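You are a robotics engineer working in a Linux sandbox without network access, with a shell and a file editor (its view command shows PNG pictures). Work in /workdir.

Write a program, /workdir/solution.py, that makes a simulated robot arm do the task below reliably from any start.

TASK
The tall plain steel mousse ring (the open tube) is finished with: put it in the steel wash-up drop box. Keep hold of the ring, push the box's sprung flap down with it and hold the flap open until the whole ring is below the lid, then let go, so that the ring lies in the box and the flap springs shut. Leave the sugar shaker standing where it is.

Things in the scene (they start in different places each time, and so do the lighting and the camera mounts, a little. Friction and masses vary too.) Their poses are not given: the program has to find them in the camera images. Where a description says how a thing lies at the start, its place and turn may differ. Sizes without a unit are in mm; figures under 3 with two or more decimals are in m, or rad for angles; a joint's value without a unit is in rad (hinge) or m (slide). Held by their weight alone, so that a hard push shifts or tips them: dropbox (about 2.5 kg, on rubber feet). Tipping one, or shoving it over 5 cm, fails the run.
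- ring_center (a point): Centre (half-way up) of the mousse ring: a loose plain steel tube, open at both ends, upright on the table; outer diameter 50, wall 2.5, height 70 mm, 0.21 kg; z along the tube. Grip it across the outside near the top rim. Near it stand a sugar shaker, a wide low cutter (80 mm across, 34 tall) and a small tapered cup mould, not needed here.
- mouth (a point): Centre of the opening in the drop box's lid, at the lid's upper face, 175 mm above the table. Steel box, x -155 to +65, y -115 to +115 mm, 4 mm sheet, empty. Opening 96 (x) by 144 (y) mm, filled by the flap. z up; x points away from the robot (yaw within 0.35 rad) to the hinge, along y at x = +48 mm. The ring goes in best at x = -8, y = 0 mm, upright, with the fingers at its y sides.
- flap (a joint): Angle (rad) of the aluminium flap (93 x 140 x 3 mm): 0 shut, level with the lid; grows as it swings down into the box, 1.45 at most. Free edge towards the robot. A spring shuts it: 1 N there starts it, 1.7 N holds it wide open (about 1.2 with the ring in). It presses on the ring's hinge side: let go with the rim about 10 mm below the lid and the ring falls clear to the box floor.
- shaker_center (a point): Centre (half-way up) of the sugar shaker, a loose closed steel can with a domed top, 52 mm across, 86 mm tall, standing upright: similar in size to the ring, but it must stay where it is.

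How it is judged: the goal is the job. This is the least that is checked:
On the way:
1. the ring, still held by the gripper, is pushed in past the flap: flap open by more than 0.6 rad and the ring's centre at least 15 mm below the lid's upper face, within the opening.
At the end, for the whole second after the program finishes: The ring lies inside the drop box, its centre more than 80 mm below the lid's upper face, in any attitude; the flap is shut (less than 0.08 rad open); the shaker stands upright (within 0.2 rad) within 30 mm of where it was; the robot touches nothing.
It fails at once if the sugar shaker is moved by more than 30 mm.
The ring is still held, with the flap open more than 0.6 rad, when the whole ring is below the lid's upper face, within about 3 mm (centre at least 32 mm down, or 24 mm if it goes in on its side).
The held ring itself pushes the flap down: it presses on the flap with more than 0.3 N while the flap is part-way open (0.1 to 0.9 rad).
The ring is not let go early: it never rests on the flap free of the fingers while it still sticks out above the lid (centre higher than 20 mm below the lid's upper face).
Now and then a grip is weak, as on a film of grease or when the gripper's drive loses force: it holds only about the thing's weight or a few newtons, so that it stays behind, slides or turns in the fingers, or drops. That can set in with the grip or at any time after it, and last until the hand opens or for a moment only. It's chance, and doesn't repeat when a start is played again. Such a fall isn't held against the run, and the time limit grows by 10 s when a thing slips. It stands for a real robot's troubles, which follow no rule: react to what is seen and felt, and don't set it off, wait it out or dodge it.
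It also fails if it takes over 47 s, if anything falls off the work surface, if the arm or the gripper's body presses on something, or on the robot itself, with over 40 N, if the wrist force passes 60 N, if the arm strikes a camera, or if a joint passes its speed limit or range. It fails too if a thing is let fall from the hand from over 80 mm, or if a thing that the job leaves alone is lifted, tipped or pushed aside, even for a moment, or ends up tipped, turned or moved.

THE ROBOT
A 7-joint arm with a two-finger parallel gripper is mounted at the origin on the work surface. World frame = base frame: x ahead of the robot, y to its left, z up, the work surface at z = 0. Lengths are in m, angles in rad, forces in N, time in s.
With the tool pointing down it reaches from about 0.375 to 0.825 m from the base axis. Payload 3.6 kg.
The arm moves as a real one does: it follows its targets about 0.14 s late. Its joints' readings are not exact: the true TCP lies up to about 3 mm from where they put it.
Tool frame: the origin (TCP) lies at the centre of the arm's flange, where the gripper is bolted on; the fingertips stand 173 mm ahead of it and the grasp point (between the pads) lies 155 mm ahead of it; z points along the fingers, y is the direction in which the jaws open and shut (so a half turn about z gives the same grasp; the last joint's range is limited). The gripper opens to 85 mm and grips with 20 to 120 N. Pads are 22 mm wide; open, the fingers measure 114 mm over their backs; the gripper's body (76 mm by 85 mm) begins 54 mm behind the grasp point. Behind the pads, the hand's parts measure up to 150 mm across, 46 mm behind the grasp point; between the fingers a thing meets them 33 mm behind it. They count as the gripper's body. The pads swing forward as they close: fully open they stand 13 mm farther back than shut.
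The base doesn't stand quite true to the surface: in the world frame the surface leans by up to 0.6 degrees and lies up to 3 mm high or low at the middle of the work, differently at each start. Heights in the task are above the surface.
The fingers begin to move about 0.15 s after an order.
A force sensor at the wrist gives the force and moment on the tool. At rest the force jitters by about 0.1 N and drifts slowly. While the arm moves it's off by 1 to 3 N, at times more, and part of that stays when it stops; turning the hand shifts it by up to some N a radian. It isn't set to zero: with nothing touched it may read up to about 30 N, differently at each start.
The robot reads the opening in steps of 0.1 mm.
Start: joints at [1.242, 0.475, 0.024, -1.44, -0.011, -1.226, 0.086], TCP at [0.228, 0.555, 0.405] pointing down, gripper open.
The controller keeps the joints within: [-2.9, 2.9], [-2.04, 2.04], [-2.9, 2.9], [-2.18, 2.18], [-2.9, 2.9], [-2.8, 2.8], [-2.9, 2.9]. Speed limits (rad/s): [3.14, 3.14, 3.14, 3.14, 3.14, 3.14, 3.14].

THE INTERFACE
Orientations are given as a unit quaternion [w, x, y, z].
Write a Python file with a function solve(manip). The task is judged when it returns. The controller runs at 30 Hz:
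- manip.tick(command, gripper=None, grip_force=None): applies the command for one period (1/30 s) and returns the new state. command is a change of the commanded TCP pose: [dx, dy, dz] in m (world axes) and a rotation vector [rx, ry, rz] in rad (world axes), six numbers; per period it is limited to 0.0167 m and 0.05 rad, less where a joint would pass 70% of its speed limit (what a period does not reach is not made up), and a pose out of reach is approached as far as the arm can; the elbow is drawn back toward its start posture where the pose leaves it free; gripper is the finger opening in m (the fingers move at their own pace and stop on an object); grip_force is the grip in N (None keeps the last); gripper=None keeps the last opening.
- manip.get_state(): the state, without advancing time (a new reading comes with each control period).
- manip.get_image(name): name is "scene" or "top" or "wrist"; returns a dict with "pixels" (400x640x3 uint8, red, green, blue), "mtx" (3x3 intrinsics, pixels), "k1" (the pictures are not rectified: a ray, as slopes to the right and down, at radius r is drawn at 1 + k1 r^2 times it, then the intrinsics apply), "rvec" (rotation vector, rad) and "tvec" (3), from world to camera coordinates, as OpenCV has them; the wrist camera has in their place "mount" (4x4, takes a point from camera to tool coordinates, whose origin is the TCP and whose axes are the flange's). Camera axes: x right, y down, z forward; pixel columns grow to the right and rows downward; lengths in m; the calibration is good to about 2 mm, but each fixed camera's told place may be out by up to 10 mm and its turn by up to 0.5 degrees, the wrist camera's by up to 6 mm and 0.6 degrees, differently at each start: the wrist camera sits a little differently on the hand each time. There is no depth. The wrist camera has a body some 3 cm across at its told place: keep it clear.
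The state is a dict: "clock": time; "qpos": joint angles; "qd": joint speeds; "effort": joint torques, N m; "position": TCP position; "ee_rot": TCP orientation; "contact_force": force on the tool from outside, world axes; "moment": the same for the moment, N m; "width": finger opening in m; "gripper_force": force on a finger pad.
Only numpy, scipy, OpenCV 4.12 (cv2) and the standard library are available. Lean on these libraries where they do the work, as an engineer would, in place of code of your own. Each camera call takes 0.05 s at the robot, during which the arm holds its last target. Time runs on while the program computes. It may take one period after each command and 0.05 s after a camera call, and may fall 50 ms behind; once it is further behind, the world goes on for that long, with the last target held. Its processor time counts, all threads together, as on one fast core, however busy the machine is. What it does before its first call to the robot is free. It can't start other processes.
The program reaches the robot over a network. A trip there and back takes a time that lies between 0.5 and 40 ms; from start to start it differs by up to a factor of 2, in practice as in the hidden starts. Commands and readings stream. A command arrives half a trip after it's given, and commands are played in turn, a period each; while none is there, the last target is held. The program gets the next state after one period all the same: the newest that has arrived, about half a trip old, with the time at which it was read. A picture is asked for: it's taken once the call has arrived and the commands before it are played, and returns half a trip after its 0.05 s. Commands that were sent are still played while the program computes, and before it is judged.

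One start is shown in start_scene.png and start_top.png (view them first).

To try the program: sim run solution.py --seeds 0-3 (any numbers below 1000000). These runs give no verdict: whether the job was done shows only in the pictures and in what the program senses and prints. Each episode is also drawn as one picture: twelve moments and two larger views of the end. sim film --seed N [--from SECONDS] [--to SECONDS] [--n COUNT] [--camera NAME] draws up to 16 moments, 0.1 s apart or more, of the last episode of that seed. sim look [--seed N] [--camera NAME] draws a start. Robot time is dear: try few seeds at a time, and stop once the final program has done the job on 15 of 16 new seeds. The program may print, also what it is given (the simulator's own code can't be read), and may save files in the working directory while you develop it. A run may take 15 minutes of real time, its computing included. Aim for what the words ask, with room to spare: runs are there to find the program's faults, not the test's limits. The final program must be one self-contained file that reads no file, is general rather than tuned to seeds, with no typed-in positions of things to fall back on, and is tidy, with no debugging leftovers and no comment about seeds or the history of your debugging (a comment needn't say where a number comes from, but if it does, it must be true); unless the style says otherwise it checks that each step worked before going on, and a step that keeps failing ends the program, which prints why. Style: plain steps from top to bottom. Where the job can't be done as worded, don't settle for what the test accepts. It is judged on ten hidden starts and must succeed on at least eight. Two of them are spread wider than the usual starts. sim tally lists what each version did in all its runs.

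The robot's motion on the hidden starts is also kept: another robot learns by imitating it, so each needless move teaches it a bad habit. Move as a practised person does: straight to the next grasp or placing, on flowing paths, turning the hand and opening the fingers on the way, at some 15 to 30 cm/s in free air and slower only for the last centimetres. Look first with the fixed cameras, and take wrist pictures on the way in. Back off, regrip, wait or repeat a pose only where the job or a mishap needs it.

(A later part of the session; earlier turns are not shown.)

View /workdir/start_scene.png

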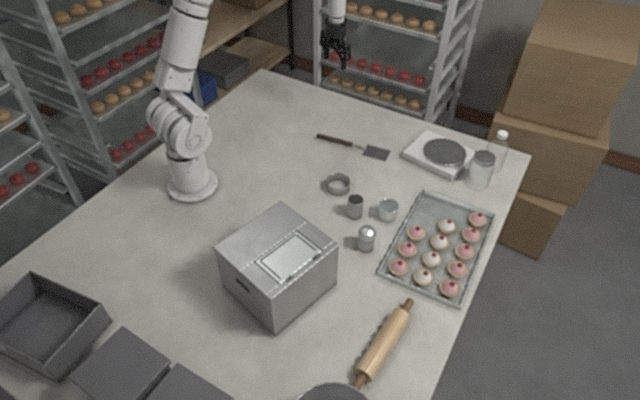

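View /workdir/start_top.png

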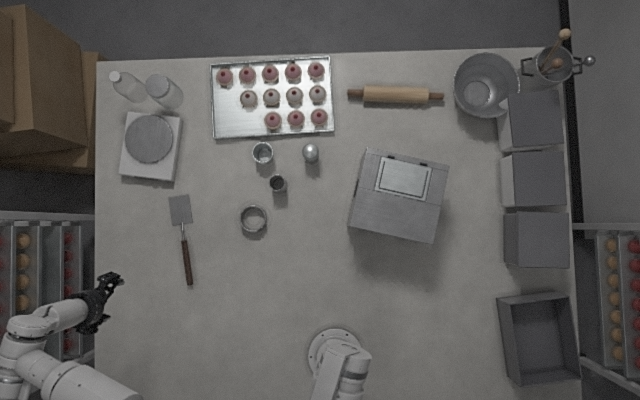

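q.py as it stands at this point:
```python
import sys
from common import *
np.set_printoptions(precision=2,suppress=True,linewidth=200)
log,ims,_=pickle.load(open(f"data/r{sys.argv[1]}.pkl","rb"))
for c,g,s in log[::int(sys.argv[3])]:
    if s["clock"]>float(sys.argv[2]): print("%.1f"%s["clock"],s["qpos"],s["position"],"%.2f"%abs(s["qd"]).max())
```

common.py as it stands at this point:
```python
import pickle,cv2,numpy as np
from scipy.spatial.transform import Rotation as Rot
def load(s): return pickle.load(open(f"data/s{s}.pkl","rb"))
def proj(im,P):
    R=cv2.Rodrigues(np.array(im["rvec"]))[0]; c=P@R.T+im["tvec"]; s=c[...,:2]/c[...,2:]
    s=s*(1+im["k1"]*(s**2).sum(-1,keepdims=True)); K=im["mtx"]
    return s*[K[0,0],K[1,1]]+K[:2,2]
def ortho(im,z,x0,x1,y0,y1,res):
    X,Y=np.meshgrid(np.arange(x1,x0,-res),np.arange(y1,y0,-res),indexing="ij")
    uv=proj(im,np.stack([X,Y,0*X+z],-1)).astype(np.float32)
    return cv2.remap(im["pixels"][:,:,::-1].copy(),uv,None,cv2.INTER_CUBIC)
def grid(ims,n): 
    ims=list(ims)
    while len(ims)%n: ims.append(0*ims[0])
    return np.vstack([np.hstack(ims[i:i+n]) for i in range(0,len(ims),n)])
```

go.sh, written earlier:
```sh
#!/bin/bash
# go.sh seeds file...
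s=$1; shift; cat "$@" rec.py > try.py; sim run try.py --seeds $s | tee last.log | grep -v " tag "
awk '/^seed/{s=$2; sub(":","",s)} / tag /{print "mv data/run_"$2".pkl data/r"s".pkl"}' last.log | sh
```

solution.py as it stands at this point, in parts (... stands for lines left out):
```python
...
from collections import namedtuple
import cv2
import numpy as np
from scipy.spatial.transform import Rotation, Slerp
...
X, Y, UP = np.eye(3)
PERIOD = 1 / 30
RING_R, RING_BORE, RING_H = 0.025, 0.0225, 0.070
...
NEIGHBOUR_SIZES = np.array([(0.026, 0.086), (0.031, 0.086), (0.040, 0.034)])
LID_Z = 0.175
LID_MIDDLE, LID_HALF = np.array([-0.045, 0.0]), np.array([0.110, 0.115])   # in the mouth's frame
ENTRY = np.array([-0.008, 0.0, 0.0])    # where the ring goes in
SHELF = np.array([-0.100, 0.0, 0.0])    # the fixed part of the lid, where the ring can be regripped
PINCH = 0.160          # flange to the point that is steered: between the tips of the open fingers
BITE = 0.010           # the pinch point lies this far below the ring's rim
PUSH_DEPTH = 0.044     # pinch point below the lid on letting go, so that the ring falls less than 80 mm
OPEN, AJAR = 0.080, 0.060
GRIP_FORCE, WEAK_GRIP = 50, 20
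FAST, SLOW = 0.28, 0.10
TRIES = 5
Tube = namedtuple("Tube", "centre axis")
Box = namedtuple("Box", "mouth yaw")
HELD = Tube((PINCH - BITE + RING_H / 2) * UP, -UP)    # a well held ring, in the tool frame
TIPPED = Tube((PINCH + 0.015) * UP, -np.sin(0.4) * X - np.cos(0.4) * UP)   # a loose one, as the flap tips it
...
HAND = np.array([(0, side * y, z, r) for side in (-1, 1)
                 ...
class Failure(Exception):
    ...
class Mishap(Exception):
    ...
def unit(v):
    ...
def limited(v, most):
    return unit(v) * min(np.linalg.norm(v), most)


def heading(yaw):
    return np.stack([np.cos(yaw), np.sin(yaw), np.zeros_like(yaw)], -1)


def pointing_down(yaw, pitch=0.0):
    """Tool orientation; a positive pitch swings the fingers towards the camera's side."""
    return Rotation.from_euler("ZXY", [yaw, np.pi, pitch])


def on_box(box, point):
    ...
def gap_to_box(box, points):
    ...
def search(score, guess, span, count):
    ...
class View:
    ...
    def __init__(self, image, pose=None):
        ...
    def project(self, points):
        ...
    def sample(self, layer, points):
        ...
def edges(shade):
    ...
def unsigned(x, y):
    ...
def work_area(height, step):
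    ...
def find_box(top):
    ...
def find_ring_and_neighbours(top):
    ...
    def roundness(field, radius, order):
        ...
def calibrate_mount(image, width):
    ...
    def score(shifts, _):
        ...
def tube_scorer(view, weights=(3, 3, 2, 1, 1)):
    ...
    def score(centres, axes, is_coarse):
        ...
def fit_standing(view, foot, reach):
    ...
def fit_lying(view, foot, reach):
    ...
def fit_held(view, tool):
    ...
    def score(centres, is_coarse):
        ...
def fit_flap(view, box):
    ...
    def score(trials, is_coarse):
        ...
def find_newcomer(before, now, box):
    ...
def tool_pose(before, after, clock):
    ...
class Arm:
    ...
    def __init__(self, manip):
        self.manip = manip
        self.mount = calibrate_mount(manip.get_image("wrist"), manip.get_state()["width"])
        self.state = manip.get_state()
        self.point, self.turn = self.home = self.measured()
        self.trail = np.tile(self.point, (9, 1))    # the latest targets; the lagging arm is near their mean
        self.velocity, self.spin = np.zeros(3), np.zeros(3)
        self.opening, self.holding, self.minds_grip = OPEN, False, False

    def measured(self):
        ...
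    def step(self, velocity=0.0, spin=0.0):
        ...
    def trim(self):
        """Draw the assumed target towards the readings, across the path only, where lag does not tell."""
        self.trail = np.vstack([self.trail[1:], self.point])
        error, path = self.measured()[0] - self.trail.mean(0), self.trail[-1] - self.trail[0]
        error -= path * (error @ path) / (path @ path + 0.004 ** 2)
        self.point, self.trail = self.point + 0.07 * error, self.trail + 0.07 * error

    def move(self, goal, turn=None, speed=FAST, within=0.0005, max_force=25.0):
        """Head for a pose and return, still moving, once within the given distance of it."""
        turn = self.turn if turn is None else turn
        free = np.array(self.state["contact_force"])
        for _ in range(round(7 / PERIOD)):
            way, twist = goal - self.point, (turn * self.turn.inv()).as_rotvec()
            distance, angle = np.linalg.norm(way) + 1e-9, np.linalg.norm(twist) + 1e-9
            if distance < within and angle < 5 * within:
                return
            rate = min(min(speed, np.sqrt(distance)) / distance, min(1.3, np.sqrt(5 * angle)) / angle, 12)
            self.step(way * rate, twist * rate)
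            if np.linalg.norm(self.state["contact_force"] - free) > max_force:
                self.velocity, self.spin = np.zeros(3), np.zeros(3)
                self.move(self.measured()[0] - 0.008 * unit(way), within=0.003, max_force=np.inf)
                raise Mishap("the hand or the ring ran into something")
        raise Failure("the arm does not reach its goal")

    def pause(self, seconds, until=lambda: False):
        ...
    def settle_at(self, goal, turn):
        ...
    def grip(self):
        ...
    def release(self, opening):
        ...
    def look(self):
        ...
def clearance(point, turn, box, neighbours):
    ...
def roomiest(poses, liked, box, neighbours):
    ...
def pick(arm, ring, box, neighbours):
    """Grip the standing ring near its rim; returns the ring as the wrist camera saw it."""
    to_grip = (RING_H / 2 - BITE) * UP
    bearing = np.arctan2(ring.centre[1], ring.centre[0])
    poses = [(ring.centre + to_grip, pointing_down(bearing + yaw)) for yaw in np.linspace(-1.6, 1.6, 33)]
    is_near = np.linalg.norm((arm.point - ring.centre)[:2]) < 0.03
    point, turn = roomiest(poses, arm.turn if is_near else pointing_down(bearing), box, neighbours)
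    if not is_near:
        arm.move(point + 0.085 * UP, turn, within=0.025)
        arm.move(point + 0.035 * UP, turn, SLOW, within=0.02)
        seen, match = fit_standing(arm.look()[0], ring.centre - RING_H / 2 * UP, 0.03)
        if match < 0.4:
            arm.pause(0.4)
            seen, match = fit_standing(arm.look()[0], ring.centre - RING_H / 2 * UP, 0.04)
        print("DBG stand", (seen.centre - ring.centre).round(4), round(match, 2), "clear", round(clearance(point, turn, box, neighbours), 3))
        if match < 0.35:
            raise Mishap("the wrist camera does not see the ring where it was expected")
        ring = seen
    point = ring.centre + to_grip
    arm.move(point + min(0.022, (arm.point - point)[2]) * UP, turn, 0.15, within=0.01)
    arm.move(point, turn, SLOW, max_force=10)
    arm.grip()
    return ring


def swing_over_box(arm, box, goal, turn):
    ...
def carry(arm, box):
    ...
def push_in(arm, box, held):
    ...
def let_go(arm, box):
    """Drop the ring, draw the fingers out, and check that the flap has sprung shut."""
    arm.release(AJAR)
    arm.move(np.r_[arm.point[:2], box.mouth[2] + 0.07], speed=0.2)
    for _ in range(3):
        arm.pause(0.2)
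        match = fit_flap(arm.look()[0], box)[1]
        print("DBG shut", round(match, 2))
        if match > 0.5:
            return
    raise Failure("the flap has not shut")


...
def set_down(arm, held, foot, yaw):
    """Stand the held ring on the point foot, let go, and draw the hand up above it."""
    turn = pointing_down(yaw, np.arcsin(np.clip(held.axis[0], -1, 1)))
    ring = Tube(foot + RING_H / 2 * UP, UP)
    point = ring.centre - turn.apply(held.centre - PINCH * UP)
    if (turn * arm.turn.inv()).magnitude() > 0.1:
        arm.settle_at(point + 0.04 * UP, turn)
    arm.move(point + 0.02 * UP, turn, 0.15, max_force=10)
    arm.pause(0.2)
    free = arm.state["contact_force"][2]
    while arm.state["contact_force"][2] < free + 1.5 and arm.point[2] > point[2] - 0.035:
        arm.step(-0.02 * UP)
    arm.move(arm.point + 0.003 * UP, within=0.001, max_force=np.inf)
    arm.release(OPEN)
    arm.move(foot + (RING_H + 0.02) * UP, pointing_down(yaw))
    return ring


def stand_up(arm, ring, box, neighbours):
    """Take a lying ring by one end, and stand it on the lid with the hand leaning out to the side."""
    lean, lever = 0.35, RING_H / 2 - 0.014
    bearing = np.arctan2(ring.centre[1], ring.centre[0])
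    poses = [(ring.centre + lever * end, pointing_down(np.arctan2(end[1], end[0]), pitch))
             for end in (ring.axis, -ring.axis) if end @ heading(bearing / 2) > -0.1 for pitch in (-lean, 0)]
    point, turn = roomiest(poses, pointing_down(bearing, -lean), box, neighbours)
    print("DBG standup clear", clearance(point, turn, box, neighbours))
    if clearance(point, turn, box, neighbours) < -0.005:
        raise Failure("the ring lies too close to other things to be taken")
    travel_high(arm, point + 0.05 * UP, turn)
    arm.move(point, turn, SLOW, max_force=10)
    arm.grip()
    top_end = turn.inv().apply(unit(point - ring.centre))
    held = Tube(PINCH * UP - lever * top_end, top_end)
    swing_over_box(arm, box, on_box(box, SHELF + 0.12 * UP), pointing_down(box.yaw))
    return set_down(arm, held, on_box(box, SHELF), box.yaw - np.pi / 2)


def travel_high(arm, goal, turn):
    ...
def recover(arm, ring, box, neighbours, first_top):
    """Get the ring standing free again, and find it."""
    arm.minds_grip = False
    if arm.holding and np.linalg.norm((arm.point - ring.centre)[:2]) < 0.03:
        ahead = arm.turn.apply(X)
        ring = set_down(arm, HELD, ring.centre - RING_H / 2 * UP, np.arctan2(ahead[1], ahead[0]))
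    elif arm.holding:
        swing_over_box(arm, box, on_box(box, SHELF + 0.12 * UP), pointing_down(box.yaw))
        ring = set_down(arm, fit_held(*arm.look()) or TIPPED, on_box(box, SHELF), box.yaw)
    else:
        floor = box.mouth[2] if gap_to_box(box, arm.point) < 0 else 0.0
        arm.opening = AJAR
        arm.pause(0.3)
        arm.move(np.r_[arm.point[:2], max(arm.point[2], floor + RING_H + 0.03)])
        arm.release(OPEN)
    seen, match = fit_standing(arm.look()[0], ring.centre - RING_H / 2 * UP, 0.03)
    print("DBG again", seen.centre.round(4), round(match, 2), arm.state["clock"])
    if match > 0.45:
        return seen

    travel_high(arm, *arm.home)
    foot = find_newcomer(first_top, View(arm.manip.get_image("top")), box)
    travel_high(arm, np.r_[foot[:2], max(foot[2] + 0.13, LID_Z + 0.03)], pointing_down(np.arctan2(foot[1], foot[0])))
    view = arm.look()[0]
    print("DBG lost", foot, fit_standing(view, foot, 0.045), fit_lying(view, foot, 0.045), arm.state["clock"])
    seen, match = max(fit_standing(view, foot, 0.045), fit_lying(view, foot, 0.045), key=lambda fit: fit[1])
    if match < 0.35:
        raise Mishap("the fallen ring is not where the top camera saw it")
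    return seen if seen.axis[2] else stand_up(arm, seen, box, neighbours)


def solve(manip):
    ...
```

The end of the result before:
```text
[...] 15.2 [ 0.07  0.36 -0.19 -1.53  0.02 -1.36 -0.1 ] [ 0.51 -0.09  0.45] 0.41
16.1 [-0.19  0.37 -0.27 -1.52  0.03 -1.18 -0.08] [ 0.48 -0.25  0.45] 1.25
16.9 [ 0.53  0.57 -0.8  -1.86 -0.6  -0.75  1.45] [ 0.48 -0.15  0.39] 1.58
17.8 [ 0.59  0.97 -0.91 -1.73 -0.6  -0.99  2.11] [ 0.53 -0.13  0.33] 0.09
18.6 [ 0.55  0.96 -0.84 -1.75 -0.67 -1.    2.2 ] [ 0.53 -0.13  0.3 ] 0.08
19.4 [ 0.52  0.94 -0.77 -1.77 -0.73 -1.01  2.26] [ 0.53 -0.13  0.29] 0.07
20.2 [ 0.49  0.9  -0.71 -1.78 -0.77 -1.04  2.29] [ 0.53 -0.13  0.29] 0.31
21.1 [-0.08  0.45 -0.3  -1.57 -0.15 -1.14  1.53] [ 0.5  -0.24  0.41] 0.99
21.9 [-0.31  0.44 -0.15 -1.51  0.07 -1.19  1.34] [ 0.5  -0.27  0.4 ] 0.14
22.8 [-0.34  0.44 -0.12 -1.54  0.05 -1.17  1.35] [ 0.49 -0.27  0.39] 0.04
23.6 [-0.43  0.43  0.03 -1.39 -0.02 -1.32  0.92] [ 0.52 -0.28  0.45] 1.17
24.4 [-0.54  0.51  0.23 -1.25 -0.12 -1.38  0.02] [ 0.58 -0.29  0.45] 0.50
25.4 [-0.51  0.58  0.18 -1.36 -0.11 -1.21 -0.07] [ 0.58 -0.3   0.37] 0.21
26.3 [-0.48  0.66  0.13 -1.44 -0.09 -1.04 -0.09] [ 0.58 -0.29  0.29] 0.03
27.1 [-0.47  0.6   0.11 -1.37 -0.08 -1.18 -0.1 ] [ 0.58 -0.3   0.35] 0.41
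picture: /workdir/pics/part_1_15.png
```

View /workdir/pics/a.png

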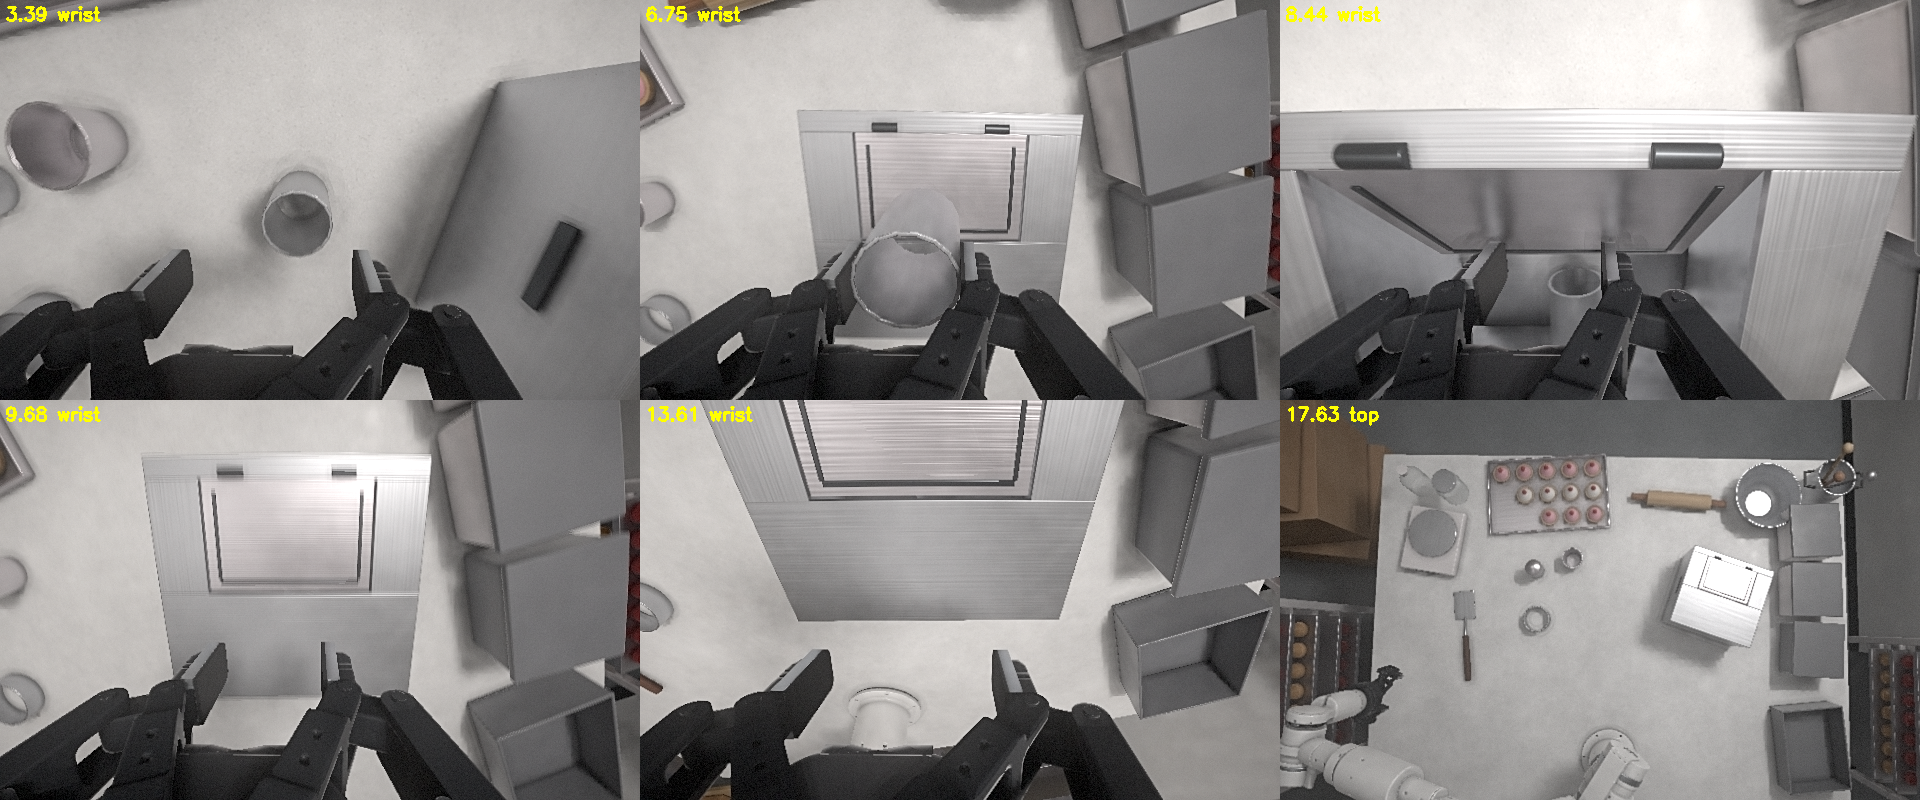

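```bash
cd /workdir; python3 - <<'E'
s=open("solution.py").read()
def between(a,b,new):
    global s
    i=s.index(a); j=s.index(b,i); s=s[:i]+new+s[j:]
def rep(a,b):
    global s
    assert a in s,a; s=s.replace(a,b)
rep('''max_force=25.0):
        """Head for a pose and return, still moving, once within the given distance of it."""''','''max_force=np.inf):
        """Head for a pose and return, still moving, once within the given distance of it.

        A hard push against the motion stops it; so does any change of force by more than max_force.
        """''')
between('''            if np.linalg.norm(self.state["contact_force"] - free)''','''                raise Mishap("the hand or''','''            force = np.array(self.state["contact_force"])
            if np.linalg.norm(force - free) > max_force or (self.tare - force) @ unit(way) > 25:
                self.velocity, self.spin = np.zeros(3), np.zeros(3)
                for _ in range(8):
                    self.step(0.08 * UP - 0.04 * unit(way))
''')
rep(", max_force=np.inf)\n    arm.release",")\n    arm.release")
rep('''        self.point, self.turn = self.home''','''        self.tare = np.array(self.state["contact_force"])
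        self.point, self.turn = self.home''')
rep('''    return set_down(arm, held, on_box(box, SHELF), box.yaw - np.pi / 2)''','''    return set_down(arm, held, on_box(box, SHELF), azimuth(on_box(box, SHELF)) - np.pi / 2)''')
rep('''def pointing_down''','''def azimuth(v):
    return np.arctan2(v[1], v[0])


def pointing_down''')
rep("np.arctan2(ring.centre[1], ring.centre[0])","azimuth(ring.centre)")
rep("np.arctan2(end[1], end[0])","azimuth(end)")
rep("np.arctan2(foot[1], foot[0])","azimuth(foot)")
rep("        ahead = arm.turn.apply(X)\n","")
rep("np.arctan2(ahead[1], ahead[0])","azimuth(arm.turn.apply(X))")
open("solution.py","w").write(s)
E
python3 q.py 20 0 12; ./go.sh 16 solution.py; ./go.sh 18-19 solution.py; ./go.sh 22-27 solution.py;  ./go.sh 12 solution.py hook.py hA.py
```

```text
0.3 [ 1.24  0.48  0.03 -1.44 -0.01 -1.23  0.08] [0.23 0.55 0.4 ] 0.00
0.7 [ 1.21  0.46 -0.02 -1.5   0.01 -1.18  0.12] [0.25 0.53 0.39] 0.33
1.1 [ 1.09  0.44 -0.09 -1.62  0.04 -1.09  0.09] [0.32 0.45 0.37] 0.35
1.5 [ 0.93  0.45 -0.15 -1.68  0.07 -1.01  0.05] [0.4  0.36 0.34] 0.44
1.9 [ 0.77  0.5  -0.18 -1.69  0.1  -0.96  0.  ] [0.46 0.29 0.31] 0.29
2.4 [ 0.72  0.56 -0.16 -1.72  0.1  -0.87 -0.01] [0.47 0.28 0.27] 0.11
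2.8 [ 0.71  0.62 -0.14 -1.74  0.11 -0.79 -0.  ] [0.48 0.28 0.23] 0.20
3.2 [ 0.69  0.64 -0.12 -1.74  0.1  -0.76  0.01] [0.48 0.28 0.21] 0.03
3.6 [ 0.69  0.64 -0.11 -1.75  0.09 -0.76  0.02] [0.48 0.28 0.21] 0.23
4.0 [ 0.69  0.52 -0.11 -1.69  0.07 -0.94  0.04] [0.48 0.28 0.3 ] 0.44
4.4 [ 0.59  0.43 -0.15 -1.68  0.06 -1.03 -0.01] [0.49 0.21 0.35] 0.40
4.8 [ 0.41  0.38 -0.18 -1.67  0.07 -1.1  -0.13] [0.51 0.09 0.38] 0.44
5.2 [ 0.22  0.36 -0.21 -1.6   0.07 -1.19 -0.26] [ 0.52 -0.01  0.42] 0.49
5.6 [ 0.05  0.38 -0.22 -1.48  0.08 -1.28 -0.36] [ 0.53 -0.1   0.45] 0.40
6.0 [-0.15  0.47 -0.2  -1.35  0.09 -1.33 -0.44] [ 0.55 -0.21  0.45] 0.52
6.4 [-0.31  0.56 -0.17 -1.21  0.09 -1.38 -0.48] [ 0.56 -0.29  0.45] 0.19
6.9 [-0.34  0.58 -0.13 -1.26  0.07 -1.3  -0.49] [ 0.57 -0.3   0.42] 0.23
7.3 [-0.34  0.6  -0.11 -1.33  0.06 -1.22 -0.49] [ 0.57 -0.3   0.38] 0.21
7.7 [-0.36  0.63 -0.09 -1.39  0.06 -1.13 -0.48] [ 0.56 -0.3   0.34] 0.22
8.1 [-0.37  0.66 -0.08 -1.43  0.05 -1.05 -0.48] [ 0.56 -0.3   0.3 ] 0.11
8.5 [-0.37  0.66 -0.06 -1.44  0.04 -1.04 -0.47] [ 0.56 -0.3   0.29] 0.03
8.9 [-0.38  0.6  -0.05 -1.39  0.03 -1.15 -0.46] [ 0.56 -0.3   0.35] 0.40
9.3 [-0.4   0.56 -0.03 -1.31  0.01 -1.27 -0.45] [ 0.56 -0.3   0.4 ] 0.09
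seed 16: ran (10.82 s, 0.14 s of it while the program computed)
  peaks (forces smoothed over 0.04 s; joint_speed as a share of its limit): {'wrist_N': 14.08, 'joint_speed': 0.18}
  printed:
    DBG stand [ 0.0054  0.0071 -0.0016] 0.55 clear 0.019
    DBG flap [0.0039 0.0075 0.0022] 0.68
    DBG held [-0.0008 -0.0003 -0.0031] 0.56
    DBG held [-0.0005 -0.0004 -0.0033] 0.53
    DBG shut 0.73
    The ring is in the box and the flap is shut.
seed 16 drawn, picture: /workdir/pics/film_53_16.png
1 run
seed 18: ran (10.31 s, 0.12 s of it while the program computed)
  peaks (forces smoothed over 0.04 s; joint_speed as a share of its limit): {'wrist_N': 16.57, 'joint_speed': 0.24}
  printed:
    DBG stand [-0.0013 -0.0064 -0.0009] 0.58 clear 0.026
    DBG flap [-0.0011 -0.0077  0.    ] 0.72
    DBG held [-0.0006 -0.0002  0.0013] 0.63
    DBG held [0.0004 0.     0.0008] 0.66
    DBG shut 0.78
    The ring is in the box and the flap is shut.
seed 19: ran (10.82 s, 0.13 s of it while the program computed)
  peaks (forces smoothed over 0.04 s; joint_speed as a share of its limit): {'wrist_N': 16.26, 'joint_speed': 0.22}
  printed:
    DBG stand [-0.0064 -0.0105 -0.0053] 0.61 clear 0.033
    DBG flap [-0.0062 -0.0137 -0.0025] 0.72
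    DBG held [-0.0002 -0.0001 -0.0026] 0.47
    DBG held [-0.0003 -0.0003 -0.0023] 0.53
    DBG shut 0.78
    The ring is in the box and the flap is shut.
seed 18 drawn, picture: /workdir/pics/film_55_18.png
seed 19 drawn, picture: /workdir/pics/film_55_19.png
2 run
seed 22: ran (10.63 s, 0.16 s of it while the program computed)
  peaks (forces smoothed over 0.04 s; joint_speed as a share of its limit): {'wrist_N': 15.86, 'joint_speed': 0.19}
  printed:
    DBG stand [ 0.0019  0.0011 -0.0041] 0.68 clear 0.03
    DBG flap [ 0.0032  0.0019 -0.0034] 0.76
    DBG held [ 0.0004 -0.0006 -0.0018] 0.57
    DBG held [ 0.0012  0.0014 -0.0064] 0.55
    DBG shut 0.8
    The ring is in the box and the flap is shut.
seed 23: ran (10.08 s, 0.12 s of it while the program computed)
  peaks (forces smoothed over 0.04 s; joint_speed as a share of its limit): {'wrist_N': 16.96, 'joint_speed': 0.22}
  printed:
    DBG stand [-0.0021  0.0045 -0.0009] 0.61 clear 0.033
    DBG flap [-0.0015  0.0047  0.0025] 0.81
    DBG held [ 0.0008 -0.0002 -0.0007] 0.58
    DBG held [ 0.001  -0.0001 -0.0011] 0.64
    DBG shut 0.82
    The ring is in the box and the flap is shut.
seed 24: ran (10.77 s, 0.14 s of it while the program computed)
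  peaks (forces smoothed over 0.04 s; joint_speed as a share of its limit): {'wrist_N': 16.01, 'joint_speed': 0.42}
  printed:
    DBG stand [ 0.0079 -0.0135 -0.0028] 0.63 clear 0.031
    DBG flap [ 0.0081 -0.0144 -0.0009] 0.81
    DBG held [-0.0032 -0.0007 -0.0011] 0.52
    DBG held [-0.0029 -0.0006 -0.0014] 0.61
    DBG shut 0.83
    The ring is in the box and the flap is shut.
seed 25: ran (11.11 s, 0.18 s of it while the program computed)
  peaks (forces smoothed over 0.04 s; joint_speed as a share of its limit): {'wrist_N': 15.4, 'joint_speed': 0.21}
  printed:
    DBG stand [ 0.006   0.     -0.0053] 0.57 clear 0.03
    DBG flap [ 0.0064 -0.0011 -0.0019] 0.8
    DBG held [ 0.0014  0.0001 -0.0062] 0.55
    DBG held [ 0.0014  0.0001 -0.0064] 0.62
    DBG shut 0.84
    The ring is in the box and the flap is shut.
seed 26: ran (11.1 s, 0.13 s of it while the program computed)
  peaks (forces smoothed over 0.04 s; joint_speed as a share of its limit): {'wrist_N': 11.96, 'joint_speed': 0.31}
  printed:
    DBG stand [ 0.0118 -0.0026 -0.0084] 0.61 clear 0.044
    DBG flap [ 0.0122 -0.0053 -0.0025] 0.75
    DBG held [-0.0007 -0.0003 -0.0054] 0.6
    DBG held [-0.0004 -0.0002 -0.0055] 0.73
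    DBG shut 0.79
    The ring is in the box and the flap is shut.
seed 27: ran (10.42 s, 0.13 s of it while the program computed)
  peaks (forces smoothed over 0.04 s; joint_speed as a share of its limit): {'wrist_N': 15.53, 'joint_speed': 0.18}
  printed:
    DBG stand [-0.0066  0.0024 -0.0006] 0.61 clear 0.081
    DBG flap [-0.0082  0.0041 -0.0006] 0.78
    DBG held [ 0.0003 -0.0003 -0.0007] 0.61
    DBG held [ 0.0003 -0.0005 -0.0007] 0.67
    DBG shut 0.79
    The ring is in the box and the flap is shut.
seed 22 drawn, picture: /workdir/pics/film_61_22.png
seed 23 drawn, picture: /workdir/pics/film_61_23.png
seed 24 drawn, picture: /workdir/pics/film_61_24.png
seed 25 drawn, picture: /workdir/pics/film_61_25.png
seed 26 drawn, picture: /workdir/pics/film_61_26.png
seed 27 drawn, picture: /workdir/pics/film_61_27.png
6 run
seed 12: ran (14.74 s, 0.12 s of it while the program computed)
  peaks (forces smoothed over 0.04 s; joint_speed as a share of its limit): {'wrist_N': 13.04, 'joint_speed': 0.17}
  printed:
    DBG stand [-0.0034 -0.0069 -0.0053] 0.56 clear 0.024
    HOOK at 3.88
    At 4.1 s: the grip has gone weak.
    At 4.5 s: the ring slipped out of the fingers.
    DBG again [0.5475 0.3247 0.0278] 0.57 5.2083
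    DBG stand [-0.0002 -0.0019 -0.0003] 0.52 clear 0.012
    DBG flap [ 0.0004 -0.0068  0.0016] 0.81
    DBG held [ 0.0029  0.     -0.0054] 0.59
    DBG held [ 0.0029  0.     -0.0054] 0.6
    DBG shut 0.81
    The ring is in the box and the flap is shut.
seed 12 drawn, picture: /workdir/pics/film_62_12.png
1 run
```

```bash
cd /workdir; cat > v10.py <<'E'
import sys
from common import *
import solution as S
from solution import *
S.print=lambda *a:0
img=np.full((900,1300,3),255,np.uint8)
for k,s in enumerate(sys.argv[1:]):
    log,ims,_=pickle.load(open(f"data/r{s}.pkl","rb")); mount=calibrate_mount(ims[1][1],0.0854); box=find_box(View(ims[0][1]))
    def V(i): n,im,a,b,_=ims[i]; T=tool_pose(a,b,b["clock"]-0.05); return View(im,T@mount),T
    b0=fit_flap(V(3)[0],box)[0]; box=fit_flap(V(-1)[0],box)[0]; held=fit_held(*V(-2))
    t=np.array([l[2]["clock"] for l in log]); P=np.array([l[2]["position"]+Rot.from_quat(l[2]["ee_rot"],scalar_first=True).apply(PINCH*UP) for l in log]); g=np.array([l[2]["gripper_force"] for l in log])
    i=np.argmax(gap_to_box(box,P)<0.03); j=np.where(g>10)[0][-1]; rim=P[j,2]+PINCH-held.centre[2]+.035
    print(s,"edge clear %.0f rim depth %.1f box moved"%((P[i,2]-.06-box.mouth[2])*1e3,(box.mouth[2]-rim)*1e3),((box.mouth-b0.mouth)*1e3).round(1),"pinch in box",(Rot.from_euler("z",-box.yaw).apply(P[j]-box.mouth)*1e3).round(1))
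    if k<4:
        c=[(255,0,0),(0,150,0),(0,0,255),(0,0,0)][k]; v=np.linalg.norm(P[2:]-P[:-2],axis=1)/(t[2:]-t[:-2])
        cv2.polylines(img,[np.c_[t[1:-1]*120,390-v*1100].astype(np.int32)],False,c); cv2.polylines(img,[np.c_[(0.6-P[:,1])*1300,890-P[:,2]*1300].astype(np.int32)],False,c)
for v in(0,.1,.2,.3): cv2.line(img,(0,int(390-v*1100)),(1300,int(390-v*1100)),(200,200,200))
cv2.imwrite("pics/a.png",img)
E
python3 v10.py 16 18 19 22 23 24 25 26 27
cat > fake.py <<'E'

_h={}
def _hook(s,c,g,f):
    if "wrapped" not in _h:
        _h["wrapped"]=1; m=s.m
        class W:
            get_state=staticmethod(m.get_state); get_image=staticmethod(m.get_image)
            def tick(_,c,g,f):
                st=dict(m.tick(c,g,f))
                if st["gripper_force"]>30 and st["position"][2]>_z and "done" not in _h: _h["on"]=1; st["gripper_force"]=4.0
                if "on" in _h and g>0.05: _h["done"]=1
                return st
        s.m=W()
    return c,g,f
E
echo _z=0.24 > z1.py; echo _z=0.42 > z2.py
./go.sh 6 solution.py fake.py z1.py; ./go.sh 3 solution.py fake.py z2.py; ./go.sh 12 solution.py hook.py hB.py; ./go.sh 23 solution.py hook.py hA.py
```

View /workdir/pics/a.png

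```text
16 edge clear 54 rim depth 32.3 box moved [0.4 0.  0.3] pinch in box [ -7.2   0.1 -45.6]
18 edge clear 54 rim depth 36.0 box moved [0.2 0.2 1.6] pinch in box [ -7.    0.2 -44.7]
19 edge clear 64 rim depth 31.6 box moved [-2.4  1.5  0.3] pinch in box [ -4.7  -2.1 -43.9]
22 edge clear 58 rim depth 27.5 box moved [-0.8  0.2  0. ] pinch in box [ -7.5  -0.4 -43.5]
23 edge clear 52 rim depth 33.1 box moved [ 0.8  0.  -0.3] pinch in box [ -9.2   0.1 -44. ]
24 edge clear 63 rim depth 34.0 box moved [0.  0.  1.3] pinch in box [ -4.4   0.1 -45.2]
25 edge clear 61 rim depth 29.6 box moved [ 1.3 -0.8  1.6] pinch in box [-10.6   0.4 -46.2]
26 edge clear 55 rim depth 30.5 box moved [ 0.6 -0.2  1.6] pinch in box [ -7.4   0.5 -46. ]
27 edge clear 54 rim depth 32.8 box moved [1.1 0.4 0.9] pinch in box [ -8.9  -1.3 -43.7]
seed 6: ran (15.58 s, 0.12 s of it while the program computed)
  peaks (forces smoothed over 0.04 s; joint_speed as a share of its limit): {'wrist_N': 19.64, 'joint_speed': 0.16}
  printed:
    DBG stand [ 0.0032  0.0004 -0.0016] 0.6 clear 0.019
    At 4.3 s: the grip has gone weak.
    DBG again [0.5643 0.1389 0.0331] 0.59 7.975
    DBG flap [0.0021 0.0028 0.0025] 0.8
    DBG held [ 0.0001 -0.0002 -0.0002] 0.69
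    DBG held [ 0.0009  0.0001 -0.0011] 0.71
    DBG shut 0.83
    The ring is in the box and the flap is shut.
seed 6 drawn, picture: /workdir/pics/film_63_6.png
1 run
seed 3: ran (16.83 s, 0.14 s of it while the program computed)
  peaks (forces smoothed over 0.04 s; joint_speed as a share of its limit): {'wrist_N': 29.91, 'joint_speed': 0.57}
  printed:
    DBG stand [-0.0006  0.0069 -0.0047] 0.69 clear 0.105
    At 4.8 s: the grip has gone weak.
    DBG held [-0.0002 -0.0002  0.0018] 0.63
    DBG again [ 0.3227 -0.1992  0.2022] 0.64 10.2583
    DBG flap [-0.0019  0.0058 -0.0053] 0.77
    DBG held [-0.0001 -0.0006  0.0003] 0.62
    DBG held [ 0.0005 -0.0004 -0.0002] 0.66
    DBG shut 0.8
    The ring is in the box and the flap is shut.
seed 3 drawn, picture: /workdir/pics/film_64_3.png
1 run
seed 12: ran (31.37 s, 0.97 s of it while the program computed)
  peaks (forces smoothed over 0.04 s; joint_speed as a share of its limit): {'wrist_N': 13.04, 'joint_speed': 0.2}
  printed:
    DBG stand [-0.0034 -0.0069 -0.0053] 0.56 clear 0.024
    HOOK at 5.46
    At 5.7 s: the grip has gone weak.
    At 6.0 s: the ring slipped out of the fingers.
    DBG again [0.525  0.2954 0.02  ] 0.0 6.7833
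    DBG lost [ 0.36  -0.116  0.   ] (Tube(centre=array([ 0.3795   , -0.1146875,  0.038125 ]), axis=array([0., 0., 1.])), 0.24115958213806152) (Tube(centre=array([ 0.35775, -0.09575,  0.025  ]), axis=array([0.98664333, 0.16289547, 0.        ])), 0.33884958379591507) 14.075
    At 14.1 s: the fallen ring is not where the top camera saw it.
    DBG again [0.525  0.2954 0.02  ] 0.0 15.1083
    DBG lost [ 0.36  -0.119  0.   ] (Tube(centre=array([ 0.3800625, -0.1229375,  0.0309375]), axis=array([0., 0., 1.])), 0.2509823009371758) (Tube(centre=array([ 0.360375 , -0.0963125,  0.025    ]), axis=array([0.99144486, 0.13052619, 0.        ])), 0.33635505226751167) 21.925
    At 21.9 s: the fallen ring is not where the top camera saw it.
    DBG again [0.525  0.2954 0.02  ] 0.0 22.9083
    DBG lost [ 0.36  -0.116  0.   ] (Tube(centre=array([ 0.3795   , -0.1210625,  0.028125 ]), axis=array([0., 0., 1.])), 0.24840295314788818) (Tube(centre=array([ 0.36075  , -0.0951875,  0.025    ]), axis=array([0.98794298, 0.15481816, 0.        ])), 0.337023480484883) 29.775
    At 29.8 s: the fallen ring is not where the top camera saw it.
    Stopped: 5 tries have failed.
seed 12 drawn, picture: /workdir/pics/film_65_12.png
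1 run
seed 23: ran (13.7 s, 0.14 s of it while the program computed)
  peaks (forces smoothed over 0.04 s; joint_speed as a share of its limit): {'wrist_N': 16.96, 'joint_speed': 0.18}
  printed:
    DBG stand [-0.0021  0.0045 -0.0009] 0.61 clear 0.033
    HOOK at 3.89
    At 4.1 s: the grip has gone weak.
    At 4.5 s: the ring slipped out of the fingers.
    DBG again [0.469  0.2057 0.0294] 0.64 5.1667
    DBG stand [0.0015 0.     0.0038] 0.6 clear 0.032
    DBG flap [-0.0015  0.0047  0.0006] 0.83
    DBG held [ 0.0006 -0.0001 -0.0002] 0.61
    DBG held [ 0.001  -0.0001 -0.0007] 0.66
    DBG shut 0.81
    The ring is in the box and the flap is shut.
seed 23 drawn, picture: /workdir/pics/film_66_23.png
1 run
```

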